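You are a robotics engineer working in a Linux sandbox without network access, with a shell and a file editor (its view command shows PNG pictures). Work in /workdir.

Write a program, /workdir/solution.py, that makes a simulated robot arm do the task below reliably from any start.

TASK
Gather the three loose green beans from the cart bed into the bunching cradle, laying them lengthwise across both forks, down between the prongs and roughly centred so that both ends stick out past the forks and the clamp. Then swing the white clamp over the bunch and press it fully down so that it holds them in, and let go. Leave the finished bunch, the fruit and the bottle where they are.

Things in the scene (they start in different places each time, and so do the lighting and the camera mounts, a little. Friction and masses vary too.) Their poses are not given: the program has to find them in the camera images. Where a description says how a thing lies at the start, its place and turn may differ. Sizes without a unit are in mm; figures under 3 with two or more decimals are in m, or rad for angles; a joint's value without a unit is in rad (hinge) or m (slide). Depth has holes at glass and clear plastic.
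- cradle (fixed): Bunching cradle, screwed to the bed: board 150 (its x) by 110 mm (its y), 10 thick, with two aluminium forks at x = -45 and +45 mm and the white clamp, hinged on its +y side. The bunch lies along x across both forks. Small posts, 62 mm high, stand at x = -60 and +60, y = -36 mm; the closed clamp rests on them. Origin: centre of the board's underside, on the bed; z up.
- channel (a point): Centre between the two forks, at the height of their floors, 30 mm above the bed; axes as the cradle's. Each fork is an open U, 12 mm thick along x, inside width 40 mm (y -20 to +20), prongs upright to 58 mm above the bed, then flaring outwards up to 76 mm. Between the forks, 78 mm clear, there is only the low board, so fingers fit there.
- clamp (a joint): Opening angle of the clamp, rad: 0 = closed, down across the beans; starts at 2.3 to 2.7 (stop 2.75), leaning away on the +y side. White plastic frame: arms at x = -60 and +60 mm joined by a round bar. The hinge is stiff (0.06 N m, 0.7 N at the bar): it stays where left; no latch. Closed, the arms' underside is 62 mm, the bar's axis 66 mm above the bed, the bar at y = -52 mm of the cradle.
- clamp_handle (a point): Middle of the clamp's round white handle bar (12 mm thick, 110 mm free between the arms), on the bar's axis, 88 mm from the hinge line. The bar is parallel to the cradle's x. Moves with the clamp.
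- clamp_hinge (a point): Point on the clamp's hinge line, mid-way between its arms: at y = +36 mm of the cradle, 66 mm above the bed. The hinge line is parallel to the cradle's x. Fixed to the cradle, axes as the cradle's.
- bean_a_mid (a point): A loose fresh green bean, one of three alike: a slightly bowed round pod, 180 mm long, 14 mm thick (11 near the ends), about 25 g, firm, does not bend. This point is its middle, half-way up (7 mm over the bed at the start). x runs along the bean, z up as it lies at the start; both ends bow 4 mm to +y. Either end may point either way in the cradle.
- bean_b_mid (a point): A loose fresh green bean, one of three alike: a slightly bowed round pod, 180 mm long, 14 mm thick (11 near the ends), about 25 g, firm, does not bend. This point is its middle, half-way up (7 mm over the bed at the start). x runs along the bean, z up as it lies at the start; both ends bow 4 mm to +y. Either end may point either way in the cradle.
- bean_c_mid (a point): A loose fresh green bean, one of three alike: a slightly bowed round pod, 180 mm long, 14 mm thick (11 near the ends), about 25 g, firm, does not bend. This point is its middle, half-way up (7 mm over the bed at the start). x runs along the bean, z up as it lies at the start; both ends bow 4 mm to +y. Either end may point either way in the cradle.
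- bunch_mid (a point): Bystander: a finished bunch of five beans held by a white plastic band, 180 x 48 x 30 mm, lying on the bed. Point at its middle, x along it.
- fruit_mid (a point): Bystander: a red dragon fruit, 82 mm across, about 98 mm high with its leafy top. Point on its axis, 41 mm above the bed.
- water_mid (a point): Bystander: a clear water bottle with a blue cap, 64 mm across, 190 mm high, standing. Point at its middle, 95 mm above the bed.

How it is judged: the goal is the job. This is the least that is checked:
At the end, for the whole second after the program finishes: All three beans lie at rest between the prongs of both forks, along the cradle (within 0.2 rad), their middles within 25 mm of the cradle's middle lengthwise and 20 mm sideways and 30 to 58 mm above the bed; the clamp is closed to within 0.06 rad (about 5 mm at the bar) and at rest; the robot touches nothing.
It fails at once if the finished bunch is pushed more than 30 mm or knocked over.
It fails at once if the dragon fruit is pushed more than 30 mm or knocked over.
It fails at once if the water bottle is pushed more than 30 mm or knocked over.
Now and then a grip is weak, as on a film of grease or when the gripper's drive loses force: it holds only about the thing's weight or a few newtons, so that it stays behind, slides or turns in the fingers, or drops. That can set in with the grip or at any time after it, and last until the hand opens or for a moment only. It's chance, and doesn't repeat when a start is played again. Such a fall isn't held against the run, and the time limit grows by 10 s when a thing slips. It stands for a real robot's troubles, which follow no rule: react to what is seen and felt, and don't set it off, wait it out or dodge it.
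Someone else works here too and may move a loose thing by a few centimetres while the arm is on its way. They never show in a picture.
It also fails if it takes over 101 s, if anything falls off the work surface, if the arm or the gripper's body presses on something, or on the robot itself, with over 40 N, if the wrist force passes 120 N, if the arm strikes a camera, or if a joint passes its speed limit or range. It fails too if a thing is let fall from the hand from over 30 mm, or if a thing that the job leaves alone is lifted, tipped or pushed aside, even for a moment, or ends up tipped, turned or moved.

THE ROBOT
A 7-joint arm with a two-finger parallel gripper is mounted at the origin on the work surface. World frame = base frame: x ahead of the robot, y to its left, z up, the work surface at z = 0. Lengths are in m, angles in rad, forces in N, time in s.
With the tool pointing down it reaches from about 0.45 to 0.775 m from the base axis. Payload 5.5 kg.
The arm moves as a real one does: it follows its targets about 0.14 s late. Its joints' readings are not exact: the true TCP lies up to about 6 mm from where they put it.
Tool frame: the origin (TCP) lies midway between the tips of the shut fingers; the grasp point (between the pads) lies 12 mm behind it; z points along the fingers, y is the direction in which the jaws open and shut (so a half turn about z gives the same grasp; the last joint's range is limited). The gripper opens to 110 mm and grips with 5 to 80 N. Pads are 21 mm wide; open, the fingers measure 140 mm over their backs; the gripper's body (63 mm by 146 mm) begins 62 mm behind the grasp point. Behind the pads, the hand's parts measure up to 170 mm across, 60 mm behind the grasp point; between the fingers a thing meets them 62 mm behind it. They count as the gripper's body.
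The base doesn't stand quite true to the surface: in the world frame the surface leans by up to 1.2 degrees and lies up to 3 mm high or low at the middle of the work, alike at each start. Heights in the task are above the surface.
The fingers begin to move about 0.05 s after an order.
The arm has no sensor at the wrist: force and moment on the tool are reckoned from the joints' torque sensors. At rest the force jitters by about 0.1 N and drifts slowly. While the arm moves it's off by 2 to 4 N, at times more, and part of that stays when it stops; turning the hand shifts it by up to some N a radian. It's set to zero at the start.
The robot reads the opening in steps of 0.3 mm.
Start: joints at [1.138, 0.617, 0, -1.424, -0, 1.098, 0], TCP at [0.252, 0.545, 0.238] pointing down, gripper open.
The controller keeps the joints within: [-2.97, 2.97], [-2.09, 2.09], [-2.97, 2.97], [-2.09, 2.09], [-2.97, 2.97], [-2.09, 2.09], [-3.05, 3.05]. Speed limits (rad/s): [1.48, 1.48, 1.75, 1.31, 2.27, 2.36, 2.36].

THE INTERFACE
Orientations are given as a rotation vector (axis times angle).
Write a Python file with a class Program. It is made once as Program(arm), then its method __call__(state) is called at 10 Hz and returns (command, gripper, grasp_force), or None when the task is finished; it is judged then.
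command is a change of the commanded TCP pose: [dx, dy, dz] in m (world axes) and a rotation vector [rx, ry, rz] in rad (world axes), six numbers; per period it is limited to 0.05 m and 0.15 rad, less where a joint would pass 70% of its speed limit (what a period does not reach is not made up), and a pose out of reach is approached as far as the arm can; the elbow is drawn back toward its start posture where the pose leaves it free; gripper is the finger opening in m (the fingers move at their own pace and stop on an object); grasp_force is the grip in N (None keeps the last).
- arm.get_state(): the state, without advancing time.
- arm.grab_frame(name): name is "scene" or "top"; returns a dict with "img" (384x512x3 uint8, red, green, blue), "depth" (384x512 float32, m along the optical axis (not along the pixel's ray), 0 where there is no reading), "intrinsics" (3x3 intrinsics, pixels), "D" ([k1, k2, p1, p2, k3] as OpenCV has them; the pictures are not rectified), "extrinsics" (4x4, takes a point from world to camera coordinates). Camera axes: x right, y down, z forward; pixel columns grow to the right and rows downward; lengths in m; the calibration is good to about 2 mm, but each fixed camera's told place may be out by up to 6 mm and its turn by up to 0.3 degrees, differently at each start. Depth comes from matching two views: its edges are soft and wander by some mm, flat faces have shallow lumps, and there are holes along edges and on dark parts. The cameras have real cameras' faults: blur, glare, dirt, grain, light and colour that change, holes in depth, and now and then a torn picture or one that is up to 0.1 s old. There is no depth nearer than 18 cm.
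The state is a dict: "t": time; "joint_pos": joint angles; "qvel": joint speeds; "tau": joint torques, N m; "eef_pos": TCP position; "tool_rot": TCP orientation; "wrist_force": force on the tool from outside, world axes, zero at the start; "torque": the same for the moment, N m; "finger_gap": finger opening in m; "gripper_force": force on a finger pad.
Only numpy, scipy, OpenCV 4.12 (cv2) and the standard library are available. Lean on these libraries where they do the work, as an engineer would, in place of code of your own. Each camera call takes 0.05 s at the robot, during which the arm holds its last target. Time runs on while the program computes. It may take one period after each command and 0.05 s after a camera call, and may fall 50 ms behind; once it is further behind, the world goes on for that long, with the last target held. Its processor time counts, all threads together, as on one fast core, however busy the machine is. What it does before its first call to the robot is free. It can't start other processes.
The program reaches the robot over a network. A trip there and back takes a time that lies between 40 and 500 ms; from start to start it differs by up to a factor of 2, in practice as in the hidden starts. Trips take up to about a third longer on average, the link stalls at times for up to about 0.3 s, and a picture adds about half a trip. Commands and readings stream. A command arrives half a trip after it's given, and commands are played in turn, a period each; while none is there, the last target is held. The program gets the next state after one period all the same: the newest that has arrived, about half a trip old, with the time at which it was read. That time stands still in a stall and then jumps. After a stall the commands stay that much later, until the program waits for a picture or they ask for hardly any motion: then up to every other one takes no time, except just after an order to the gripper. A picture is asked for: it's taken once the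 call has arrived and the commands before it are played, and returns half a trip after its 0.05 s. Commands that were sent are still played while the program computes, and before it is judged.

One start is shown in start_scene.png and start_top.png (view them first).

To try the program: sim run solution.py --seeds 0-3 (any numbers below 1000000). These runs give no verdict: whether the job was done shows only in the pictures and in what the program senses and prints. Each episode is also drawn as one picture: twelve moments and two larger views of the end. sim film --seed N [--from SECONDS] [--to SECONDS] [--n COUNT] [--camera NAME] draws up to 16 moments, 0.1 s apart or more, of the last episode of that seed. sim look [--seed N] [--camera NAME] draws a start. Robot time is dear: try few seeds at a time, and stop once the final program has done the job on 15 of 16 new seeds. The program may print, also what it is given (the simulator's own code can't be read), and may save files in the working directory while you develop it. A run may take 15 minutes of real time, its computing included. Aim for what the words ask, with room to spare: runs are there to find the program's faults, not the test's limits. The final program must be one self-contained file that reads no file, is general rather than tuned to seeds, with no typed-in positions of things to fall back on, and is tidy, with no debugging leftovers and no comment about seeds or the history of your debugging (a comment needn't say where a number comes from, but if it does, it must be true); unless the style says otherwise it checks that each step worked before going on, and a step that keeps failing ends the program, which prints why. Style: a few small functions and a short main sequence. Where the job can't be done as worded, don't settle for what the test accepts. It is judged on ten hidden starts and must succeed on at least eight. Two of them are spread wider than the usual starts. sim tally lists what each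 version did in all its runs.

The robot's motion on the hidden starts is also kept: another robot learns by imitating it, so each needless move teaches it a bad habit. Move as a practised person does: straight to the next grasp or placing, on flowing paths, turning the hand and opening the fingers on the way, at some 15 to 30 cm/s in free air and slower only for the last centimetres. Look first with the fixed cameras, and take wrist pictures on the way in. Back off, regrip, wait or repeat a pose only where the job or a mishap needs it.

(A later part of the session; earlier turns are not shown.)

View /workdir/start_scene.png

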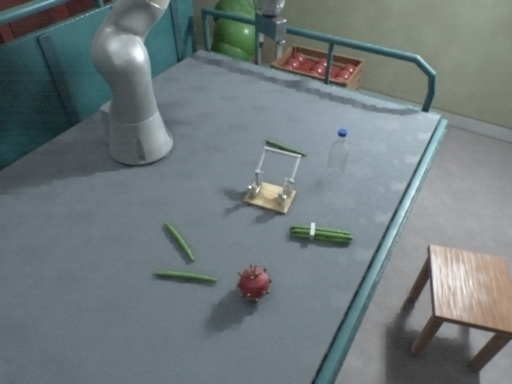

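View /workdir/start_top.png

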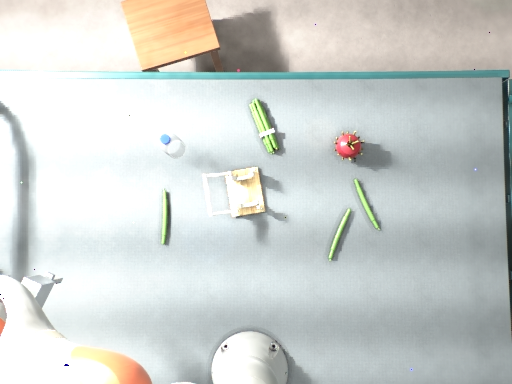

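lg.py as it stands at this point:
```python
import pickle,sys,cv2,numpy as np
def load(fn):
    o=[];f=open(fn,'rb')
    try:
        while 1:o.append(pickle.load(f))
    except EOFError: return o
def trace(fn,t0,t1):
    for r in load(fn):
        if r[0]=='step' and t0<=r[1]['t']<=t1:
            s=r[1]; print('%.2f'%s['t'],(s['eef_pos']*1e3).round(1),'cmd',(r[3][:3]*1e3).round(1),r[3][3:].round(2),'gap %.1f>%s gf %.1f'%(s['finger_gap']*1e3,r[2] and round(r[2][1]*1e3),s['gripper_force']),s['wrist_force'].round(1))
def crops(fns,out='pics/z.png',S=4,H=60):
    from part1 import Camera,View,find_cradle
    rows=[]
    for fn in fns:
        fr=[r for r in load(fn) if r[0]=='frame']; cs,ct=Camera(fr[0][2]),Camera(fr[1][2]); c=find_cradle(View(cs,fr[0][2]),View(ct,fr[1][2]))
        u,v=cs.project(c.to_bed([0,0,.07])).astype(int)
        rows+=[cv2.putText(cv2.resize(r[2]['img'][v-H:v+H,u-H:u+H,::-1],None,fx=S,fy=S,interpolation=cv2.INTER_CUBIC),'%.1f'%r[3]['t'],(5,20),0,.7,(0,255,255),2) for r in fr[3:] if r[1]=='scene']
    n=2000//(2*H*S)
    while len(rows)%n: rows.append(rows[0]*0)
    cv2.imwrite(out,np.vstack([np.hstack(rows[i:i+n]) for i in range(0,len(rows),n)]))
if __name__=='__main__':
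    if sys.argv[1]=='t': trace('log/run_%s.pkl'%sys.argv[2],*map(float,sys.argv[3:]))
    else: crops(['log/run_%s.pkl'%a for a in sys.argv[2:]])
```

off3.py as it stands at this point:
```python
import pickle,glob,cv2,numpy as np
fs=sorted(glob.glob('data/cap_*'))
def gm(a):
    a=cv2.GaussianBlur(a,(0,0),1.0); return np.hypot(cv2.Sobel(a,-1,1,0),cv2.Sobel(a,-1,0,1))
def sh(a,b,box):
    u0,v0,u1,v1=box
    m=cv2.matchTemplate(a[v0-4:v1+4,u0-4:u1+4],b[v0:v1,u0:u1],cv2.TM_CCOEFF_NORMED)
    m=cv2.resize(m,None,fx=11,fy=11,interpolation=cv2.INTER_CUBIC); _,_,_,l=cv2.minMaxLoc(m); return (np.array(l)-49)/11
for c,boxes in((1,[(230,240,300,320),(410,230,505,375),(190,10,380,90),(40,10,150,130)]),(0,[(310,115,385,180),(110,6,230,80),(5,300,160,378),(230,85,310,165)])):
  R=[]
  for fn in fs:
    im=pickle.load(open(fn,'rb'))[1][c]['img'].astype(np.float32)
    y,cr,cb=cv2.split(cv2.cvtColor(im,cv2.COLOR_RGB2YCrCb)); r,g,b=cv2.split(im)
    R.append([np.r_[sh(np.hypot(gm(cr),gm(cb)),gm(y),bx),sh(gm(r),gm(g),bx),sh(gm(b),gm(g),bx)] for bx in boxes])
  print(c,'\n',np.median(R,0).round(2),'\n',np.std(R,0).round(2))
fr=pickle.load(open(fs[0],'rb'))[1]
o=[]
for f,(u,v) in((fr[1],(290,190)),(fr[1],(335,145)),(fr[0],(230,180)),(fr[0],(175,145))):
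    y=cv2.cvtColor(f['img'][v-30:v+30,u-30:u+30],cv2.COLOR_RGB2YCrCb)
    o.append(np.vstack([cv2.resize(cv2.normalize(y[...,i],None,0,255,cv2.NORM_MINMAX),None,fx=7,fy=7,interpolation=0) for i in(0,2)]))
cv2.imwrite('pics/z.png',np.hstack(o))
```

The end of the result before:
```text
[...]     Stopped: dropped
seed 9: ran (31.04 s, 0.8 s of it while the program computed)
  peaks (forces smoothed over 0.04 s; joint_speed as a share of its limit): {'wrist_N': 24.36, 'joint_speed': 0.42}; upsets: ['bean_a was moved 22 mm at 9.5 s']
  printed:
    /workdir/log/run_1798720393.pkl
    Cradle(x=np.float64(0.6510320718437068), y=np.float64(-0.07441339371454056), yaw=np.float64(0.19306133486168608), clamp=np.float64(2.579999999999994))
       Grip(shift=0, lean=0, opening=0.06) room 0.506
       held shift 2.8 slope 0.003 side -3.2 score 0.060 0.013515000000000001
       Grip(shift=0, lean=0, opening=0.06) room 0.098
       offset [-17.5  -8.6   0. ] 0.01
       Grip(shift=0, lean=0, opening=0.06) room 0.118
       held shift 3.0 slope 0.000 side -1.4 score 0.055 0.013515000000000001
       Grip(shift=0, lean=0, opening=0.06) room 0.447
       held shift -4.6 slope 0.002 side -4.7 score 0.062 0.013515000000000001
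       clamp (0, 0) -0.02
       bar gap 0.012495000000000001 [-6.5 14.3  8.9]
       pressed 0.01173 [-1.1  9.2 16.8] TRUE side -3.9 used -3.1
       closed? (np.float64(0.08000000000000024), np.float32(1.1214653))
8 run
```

```bash
cd /workdir; python3 lg.py t 1777688940 10 15 | cut -c1-130| tail -28; echo; python3 lg.py t 1798747686 10 15| tail -28; echo; for a in "1777672568 10.3 10.55" "1777706801 9.7 9.95" "1798747686 1.5 1.75" "1798720393 9.4 9.65"; do python3 lg.py t $a; done; grep -E 'seed|look|bean\?' out.txt | grep -E -A3 'seed [2389]: ran| (2|3|9|10|11)\.[0-9] look' | head -90
```

```bash
cd /workdir; cat > off4.py <<'E'
from lg import *
exec(open('part1.py').read()+open('part2.py').read())
rows=[]
for n in sys.argv[1:]:
    L=load('log/run_%s.pkl'%n); fr=[]; pose=None
    for r in L:
        if r[0]=='step': pose=r[3]
        else: fr.append((r,pose))
    cs,ct=Camera(fr[0][0][2]),Camera(fr[1][0][2]); c=find_cradle(View(cs,fr[0][0][2]),View(ct,fr[1][0][2])); row=[]
    u,v=cs.project(c.to_bed([0,0,.07])).astype(int); H=40;S=6
    for i in(3,5,7,9):
        r,pose=fr[i]; im=cv2.resize(r[2]['img'][v-H:v+H,u-H:u+H,::-1],None,fx=S,fy=S,interpolation=cv2.INTER_CUBIC)
        m=BED_TURN.inv().apply(r[3]['eef_pos']-BED_ORIGIN); print(n,i,((m-pose[:3])*1e3).round(1))
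        c.clamp=0
        P=Grip(0,pose[4],0).bean(np.r_[m,pose[3:]]).shape() if i<9 else np.vstack([c.clamp_shape(),c.fork_shape()])
        for p in (cs.project(P[:,:3])-[u-H,v-H]+.5)*S-.5: cv2.circle(im,tuple(p.round().astype(int)),2,(0,0,255),-1)
        row.append(im)
    rows.append(np.hstack(row))
cv2.imwrite('pics/z.png',np.vstack(rows))
E
python3 off4.py 1777706801 1777693675 1798080915 1798720393
```

View /workdir/pics/z.png

```text
10.03 [ 592.2 -181.   106.4] cmd [ 573.  -220.9  105. ] [0.04 0.  ] gap 59.9>60 gf 0.0 [ 4.6 -2.1  0.1]
10.12 [ 583.  -199.5  106.7] cmd [ 573.  -220.9  103. ] [0.04 0.  ] gap 59.9>60 gf 0.0 [ 3.9 -2.5 -0.7]
10.57 [ 573.  -219.3  107. ] cmd [ 573.  -220.9   94.8] [0.04 0.  ] gap 59.9>60 gf 0.0 [ 4.9 -0.  -0.2]
10.67 [ 573.  -219.3  106.9] cmd [ 573.  -220.9   78.5] [0.04 0.  ] gap 59.9>60 gf 0.0 [ 5.  -0.1  0.2]
10.76 [ 573.1 -219.4  105.6] cmd [ 573.  -220.9   56.6] [0.04 0.  ] gap 59.9>60 gf 0.0 [ 4.8 -0.5  1.8]
10.87 [ 573.2 -219.5   99.8] cmd [ 573.  -220.9   35.2] [0.04 0.  ] gap 59.9>60 gf 0.0 [ 4.2 -1.1  3.6]
10.97 [ 573.3 -219.7   87.6] cmd [ 573.  -220.9   19.1] [0.04 0.  ] gap 59.9>60 gf 0.0 [ 4.2 -1.2  3.1]
11.07 [ 573.3 -220.    69.3] cmd [ 573.  -220.9    9.3] [0.04 0.  ] gap 59.9>60 gf 0.0 [ 4.9 -1.2  1.4]
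11.17 [ 573.2 -220.3   48.8] cmd [ 573.  -220.9    4.7] [0.04 0.  ] gap 59.9>60 gf 0.0 [ 4.1 -1.  -0.4]
11.27 [ 573.1 -220.5   30.8] cmd [ 573.  -220.9    2.9] [0.04 0.  ] gap 59.9>60 gf 0.0 [ 3.8 -1.6 -0.2]
11.37 [ 573.  -220.7   18. ] cmd [ 573.  -220.9    2.5] [0.04 0.  ] gap 59.9>60 gf 0.0 [ 4.7 -0.9 -1.8]
11.47 [ 572.9 -220.8   10.3] cmd [ 573.  -220.9    2.5] [0.04 0.  ] gap 59.9>0 gf 0.0 [ 4.  -0.8  0.2]
11.57 [ 572.9 -220.8    6.6] cmd [ 573.  -220.9    2.5] [0.04 0.  ] gap 59.9>0 gf 0.0 [ 4.1 -0.7  0. ]
11.67 [ 572.9 -220.8    5.1] cmd [ 573.  -220.9    2.5] [0.04 0.  ] gap 55.3>0 gf 0.0 [ 3.9 -0.5  1. ]
11.76 [ 573.  -220.9    4.7] cmd [ 573.  -220.9    2.5] [0.04 0.  ] gap 24.5>0 gf 0.0 [ 3.4 -0.6  1. ]
11.86 [ 573.  -220.9    4.6] cmd [ 573.  -220.9    4.7] [0.04 0.  ] gap 13.5>0 gf 15.0 [ 2.8 -0.3  3.3]
11.96 [ 573.  -220.9    4.6] cmd [ 573.3 -220.3   13.4] [0.04 0.  ] gap 13.5>0 gf 15.0 [ 2.8 -0.3  3.5]
12.05 [ 573.  -220.9    4.6] cmd [ 574.8 -216.9   29.7] [0.03 0.  ] gap 13.8>0 gf 2.3 [ 3.5 -0.6  0.5]
12.16 [ 572.9 -220.8    5.9] cmd [ 578.7 -207.8   49.4] [0.02 0.  ] gap 13.8>0 gf 1.8 [ 3.4 -1.1 -1.3]
12.26 [ 573.1 -220.2   11.4] cmd [ 585.6 -192.1   66.8] [0.01 0.  ] gap 12.5>0 gf 1.8 [ 3.6 -2.1 -1. ]
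12.37 [ 574.2 -217.7   24.4] cmd [ 590.1 -181.9   73.4] [-0.  0.] gap 1.5>0 gf 0.0 [ 2.6 -2.3 -2.6]
12.47 [ 577.2 -211.    41.4] cmd [ 590.1 -181.9   73.4] [-0.  0.] gap 0.5>None gf 0.0 [ 3.4 -2.5 -1.3]

10.08 [ 437.6 -183.2   82.9] cmd [ 437.3 -184.3   19.1] [0.35 0.  ] gap 59.9>60 gf 0.0 [-3.9  5.   3.2]
10.18 [ 437.7 -183.5   63.7] cmd [ 437.3 -184.3    9.3] [0.35 0.  ] gap 59.9>60 gf 0.0 [-2.6  5.3  1.9]
10.28 [ 437.6 -183.8   43.5] cmd [ 437.3 -184.3    4.7] [0.35 0.  ] gap 59.9>60 gf 0.0 [-1.3  4.3  1.3]
10.38 [ 437.4 -184.    26.6] cmd [ 437.3 -184.3    2.9] [0.35 0.  ] gap 59.9>60 gf 0.0 [-2.4  4.1 -0.9]
10.48 [ 437.2 -184.1   15.1] cmd [ 437.3 -184.3    2.5] [0.35 0.  ] gap 59.9>60 gf 0.0 [-1.7  5.  -0.8]
10.58 [ 437.2 -184.2    8.6] cmd [ 437.3 -184.3    2.5] [0.35 0.  ] gap 59.9>0 gf 0.0 [-2.1  5.2  0.1]
10.68 [ 437.2 -184.2    5.6] cmd [ 437.3 -184.3    2.5] [0.35 0.  ] gap 59.9>0 gf 0.0 [-1.8  5.   1.3]
10.78 [ 437.2 -184.2    4.4] cmd [ 437.3 -184.3    2.5] [0.35 0.  ] gap 51.0>0 gf 0.0 [-1.4  4.9  1. ]
10.88 [ 437.2 -184.3    4.1] cmd [ 437.3 -184.3    2.5] [0.35 0.  ] gap 15.0>0 gf 0.0 [-1.5  4.6  0.9]
10.98 [ 437.3 -184.3    4. ] cmd [ 437.3 -184.3    4.7] [0.35 0.  ] gap 13.5>0 gf 15.0 [-1.9  4.5  3.1]
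11.02 [ 437.3 -184.3    4. ] cmd [ 437.6 -183.7   12.8] [0.35 0.  ] gap 13.5>0 gf 15.0 [-1.9  4.7  3.3]
11.02 [ 437.3 -184.3    4. ] cmd [ 439.7 -180.1   27.4] [0.34 0.  ] gap 13.5>0 gf 15.0 [-1.9  4.7  3.3]
11.28 [ 437.3 -184.3    4. ] cmd [ 444.9 -170.6   44. ] [0.34 0.  ] gap 14.0>0 gf 0.6 [-1.5  4.7  1.1]
11.38 [ 437.3 -184.3    4.2] cmd [ 453.7 -154.7   57.9] [0.33 0.  ] gap 14.0>0 gf 0.6 [-1.4  4.6  0.2]
11.48 [ 437.3 -184.1    6.2] cmd [ 464.7 -134.9   68.9] [0.31 0.  ] gap 14.0>0 gf 0.6 [-1.5  4.5 -2.2]
11.58 [ 437.6 -183.3   12.7] cmd [ 476.3 -114.    79. ] [0.3 0. ] gap 9.7>0 gf 0.4 [-1.7  3.3 -2.4]
11.68 [ 439.2 -180.6   23.4] cmd [ 482.1 -103.5   84. ] [0.29 0.  ] gap 1.5>0 gf 0.0 [-2.1  2.8 -2.2]
11.78 [ 443.9 -172.3   39.3] cmd [ 482.1 -103.5   84. ] [0.29 0.  ] gap 0.5>None gf 0.0 [-2.9  2.6 -0.6]

10.35 [ 622.2 -102.   104.7] cmd [ 626.8 -151.7  105. ] [-0.61  0.  ] gap 59.9>60 gf 0.0 [-2.7 -0.9 -0.6]
10.45 [ 624.3 -123.2  105.4] cmd [ 627.8 -152.4  103.2] [-0.61  0.  ] gap 59.9>60 gf 0.0 [-2.3 -2.  -0.4]
9.78 [ 493.8 -138.2  105.8] cmd [ 488.1 -153.8  103. ] [-0.86  0.  ] gap 59.9>60 gf 0.0 [-0.8 -3.6 -1.5]
1.57 [311.  510.3 172.1] cmd [361.6 478.2 124.2] [1.27 0.  ] gap 59.9>60 gf 0.0 [-0.4  0.9  0.8]
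1.67 [326.8 501.  154.6] cmd [372.2 472.1 112.4] [1.28 0.  ] gap 59.9>60 gf 0.0 [0.1 0.9 0.8]
9.43 [ 623.3 -107.6   97.1] cmd [ 550.  -177.8  105. ] [0.23 0.  ] gap 59.9>60 gf 0.0 [-0.2 -1.3  0.1]
9.53 [ 605.7 -124.4  103.1] cmd [ 529.7 -197.   105. ] [0.23 0.  ] gap 59.9>60 gf 0.0 [-1.5 -2.4 -0.9]
9.62 [ 586.3 -142.8  105.3] cmd [ 511.2 -214.6  105. ] [0.24 0.  ] gap 59.9>60 gf 0.0 [-1.5 -1.9 -0.8]
seed 2: ran (29.74 s, 0.77 s of it while the program computed)
    0.2 look scene
    0.5 look top
       bean? [ 0.548 -0.271] 2.69 0.408
--
    3.1 look scene
       bean? [ 0.549 -0.271] 2.69 0.122
       bean? [ 0.627 -0.153] 2.53 0.107
       bean? [0.525 0.361] 2.61 0.077
--
    10.7 look scene
       bean? [ 0.565 -0.28 ] 2.7 0.124
       bean? [ 0.651 -0.17 ] 2.55 0.092
    14.0 look scene
--
seed 3: ran (28.96 s, 0.78 s of it while the program computed)
    0.1 look scene
    0.3 look top
       bean? [ 0.526 -0.427] 2.25 0.392
--
    2.8 look scene
       bean? [ 0.527 -0.425] 2.26 0.111
       bean? [ 0.487 -0.152] 2.28 0.079
       bean? [0.423 0.427] 2.62 0.052
--
    10.0 look scene
       bean? [ 0.514 -0.405] 2.26 0.107
       bean? [ 0.492 -0.157] 2.27 0.076
    13.3 look scene
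--
    2.9 look scene
       bean? [ 0.474 -0.423] 1.69 0.128
       bean? [ 0.559 -0.281] 2.75 0.119
       bean? [0.529 0.301] 1.46 0.052
--
    10.0 look scene
       bean? [ 0.474 -0.419] 1.69 0.135
       bean? [ 0.56  -0.283] 2.79 0.11
    13.4 look scene
--
    2.9 look scene
       bean? [ 0.498 -0.465] 2.43 0.158
       bean? [ 0.57  -0.221] 0.04 0.126
       bean? [0.471 0.408] 2.54 0.063
--
    10.3 look scene
       bean? [ 0.497 -0.464] 2.44 0.163
       bean? [ 0.571 -0.222] 0.04 0.128
    12.7 look scene
--
    3.3 look scene
       bean? [ 0.546 -0.275] 0.17 0.097
       bean? [ 0.405 -0.161] 1.44 0.081
       bean? [0.647 0.265] 2.26 0.062
--
    11.7 look scene
       bean? [ 0.548 -0.274] 0.18 0.095
       bean? [ 0.405 -0.162] 1.43 0.085
    16.2 look scene
--
    2.6 look scene
       bean? [ 0.603 -0.337] -0.07 0.111
       bean? [ 0.42  -0.417] 2.49 0.099
       bean? [0.502 0.416] 2.84 0.048
--
    9.9 look scene
       bean? [ 0.419 -0.417] 2.49 0.106
       bean? [ 0.612 -0.341] 0.0 0.103
    14.4 look scene
--
seed 8: ran (13.69 s, 0.72 s of it while the program computed)
    0.1 look scene
    0.4 look top
       bean? [ 0.508 -0.309] 1.75 0.415
--
    2.1 look scene
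       bean? [ 0.507 -0.306] 1.75 0.115
       bean? [ 0.438 -0.184] 0.36 0.091
       bean? [0.387 0.479] 1.29 0.026
--
    9.5 look scene
       bean? [ 0.507 -0.306] 1.75 0.117
       bean? [ 0.436 -0.185] 0.36 0.098
    12.2 look scene
--
seed 9: ran (31.04 s, 0.8 s of it while the program computed)
    0.2 look scene
    0.5 look top
       bean? [ 0.401 -0.474] 0.42 0.369
--
```

```text
1777706801 3 [-0.1  0.1  0.1]
1777706801 5 [-0.1 -0.1  0. ]
1777706801 7 [-0.  -0.1  0. ]
1777706801 9 [ 0.2 -0.  -2.1]
1777693675 3 [-0. -0. -0.]
1777693675 5 [-0.1 -0.1  0. ]
1777693675 7 [-0.1 -0.1  0. ]
1777693675 9 [ 0.2 -0.1 -1.8]
1798080915 3 [-0.   0.1  0.1]
1798080915 5 [-0.  -0.1  0. ]
1798080915 7 [-0.1 -0.1  0. ]
1798080915 9 [ 0.2  0.  -2.1]
1798720393 3 [-0.   0.1  0. ]
1798720393 5 [-0. -0. -0.]
1798720393 7 [-0. -0. -0.]
1798720393 9 [ 0.2 -0.  -1.4]
```

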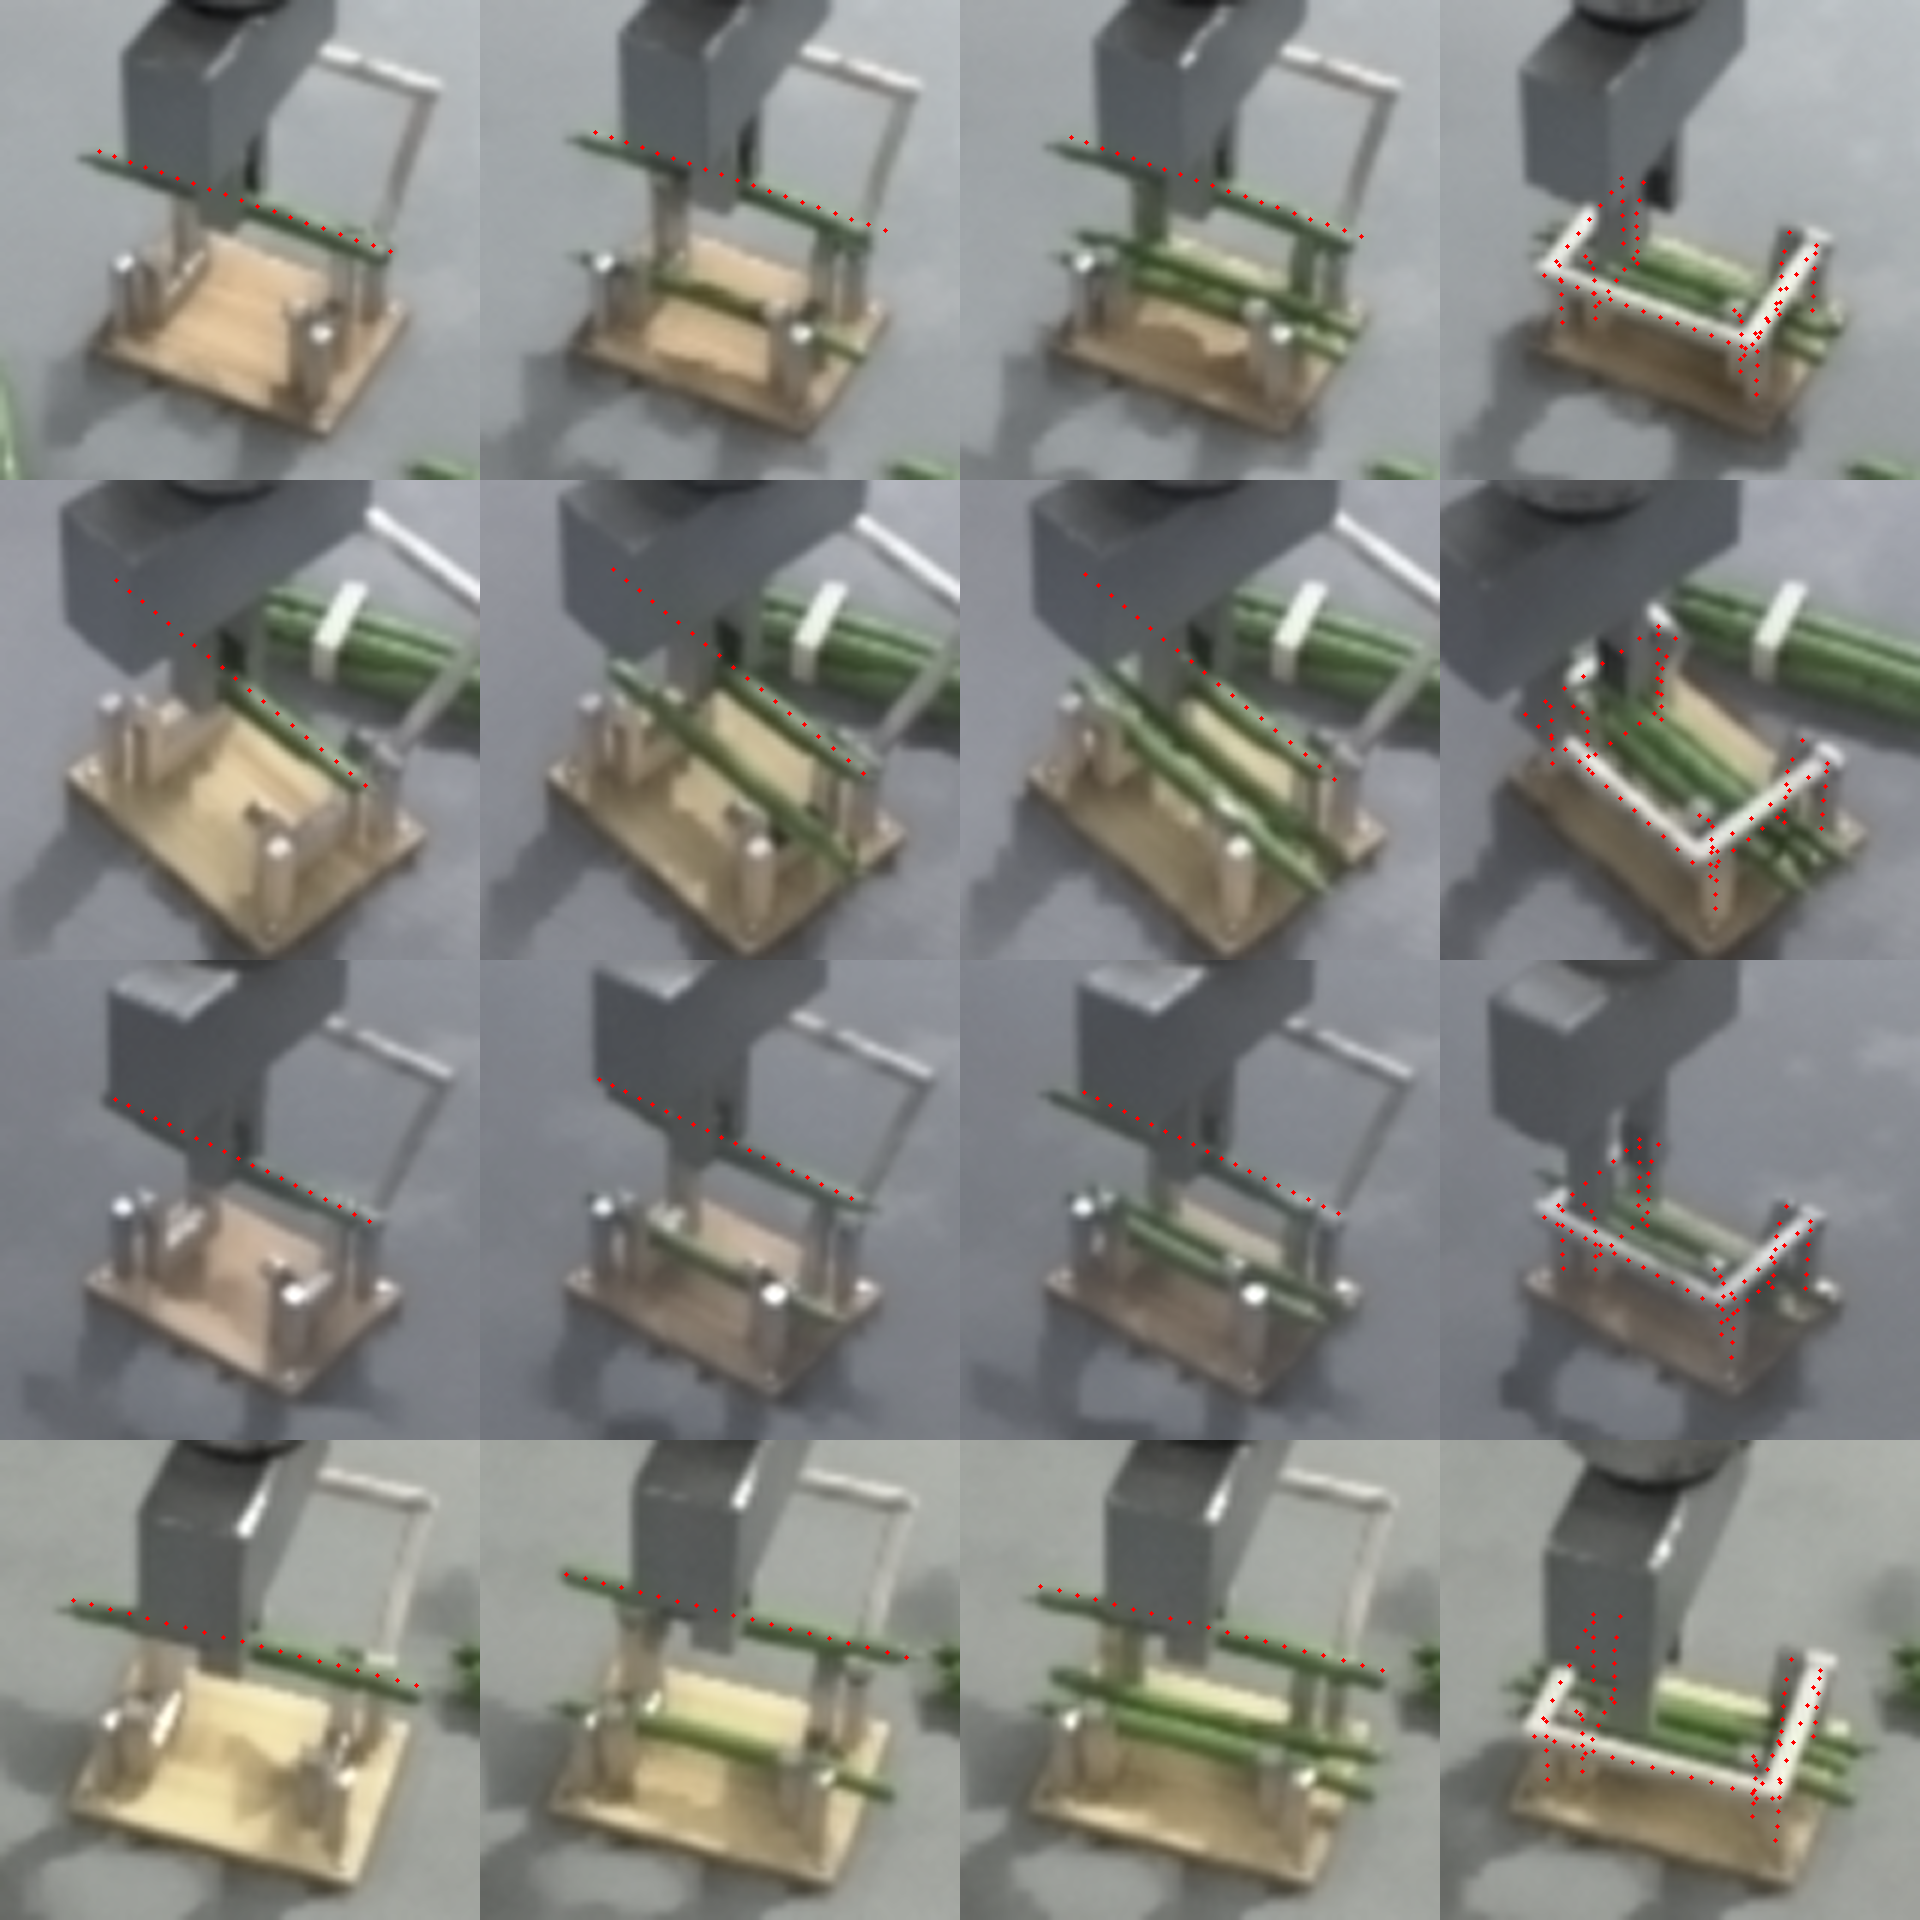

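```bash
cd /workdir; cat > off5.py <<'E'
from lg import *
exec(open('part1.py').read()+open('part2.py').read())
row=[]
for n,i,cen in(('1777672568',4,(.6,-.2)),('1798080915',6,(.55,-.3)),('1791989336',2,(.65,.27)),('1791989336',1,(.65,.27))):
    L=load('log/run_%s.pkl'%n); fr=[]; pose=None
    for r in L:
        if r[0]=='step': pose=r[3]
        else: fr.append((r,pose))
    cs,ct=Camera(fr[0][0][2]),Camera(fr[1][0][2]); V=[View(cs,fr[0][0][2]),View(ct,fr[1][0][2])]; c=find_cradle(*V); bu=find_bunch(V); fru=find_fruit(V[0]); bo=find_bottle(V[1]); hide_shape(V,bu); B=find_beans(V,3)
    print(bo[-1])
    r,pose=fr[i]; cam=ct if i==1 else cs; u,v=cam.project(np.r_[cen,.03]).astype(int); H=60;S=4
    view=View(cam,r[2]); g=view.green.copy()
    if pose is not None:
        hide_shape([view], np.vstack([c.fork_shape(), c.clamp_shape(), fru]), 0.007); hide_hand(view,pose,.06); view.hide(view.height>.15)
    a=r[2]['img'][:,:,::-1]; b=np.dstack([view.hidden*120,g/.2*255,g*0]).clip(0,255).astype(np.uint8); col=[]
    for x in(a,b):
        im=cv2.resize(x[v-H:v+H,u-H:u+H],None,fx=S,fy=S,interpolation=cv2.INTER_CUBIC)
        for p in (cam.project(np.vstack([q.shape() for q in B])[:,:3])-[u-H,v-H]+.5)*S-.5: cv2.circle(im,tuple(p.round().astype(int)),1,(0,0,255),-1)
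        col.append(im)
    row.append(np.vstack(col))
cv2.imwrite('pics/z.png',np.hstack(row))
E
python3 off5.py; sim film --seed 6 --from 3.3 --to 5.5 --n 4 --camera scene
```

View /workdir/pics/z.png

```text
   bean? [ 0.548 -0.271] 2.69 0.408
   bean? [ 0.627 -0.152] 2.53 0.394
   bean? [0.526 0.363] 2.61 0.352
[0.75659164 0.27753907 0.176      0.018     ]
   bean? [ 0.423 -0.419] 2.5 0.39
   bean? [ 0.607 -0.337] -0.05 0.385
   bean? [0.501 0.412] 2.83 0.249
[0.73293262 0.26553745 0.176      0.018     ]
   bean? [ 0.548 -0.275] 0.17 0.383
   bean? [0.648 0.261] 2.27 0.34
   bean? [ 0.405 -0.161] 1.45 0.372
[0.72846897 0.29988765 0.176      0.018     ]
   bean? [ 0.548 -0.275] 0.17 0.383
   bean? [0.648 0.261] 2.27 0.34
   bean? [ 0.405 -0.161] 1.45 0.372
[0.72846897 0.29988765 0.176      0.018     ]
picture: /workdir/pics/part_1_6.png
```

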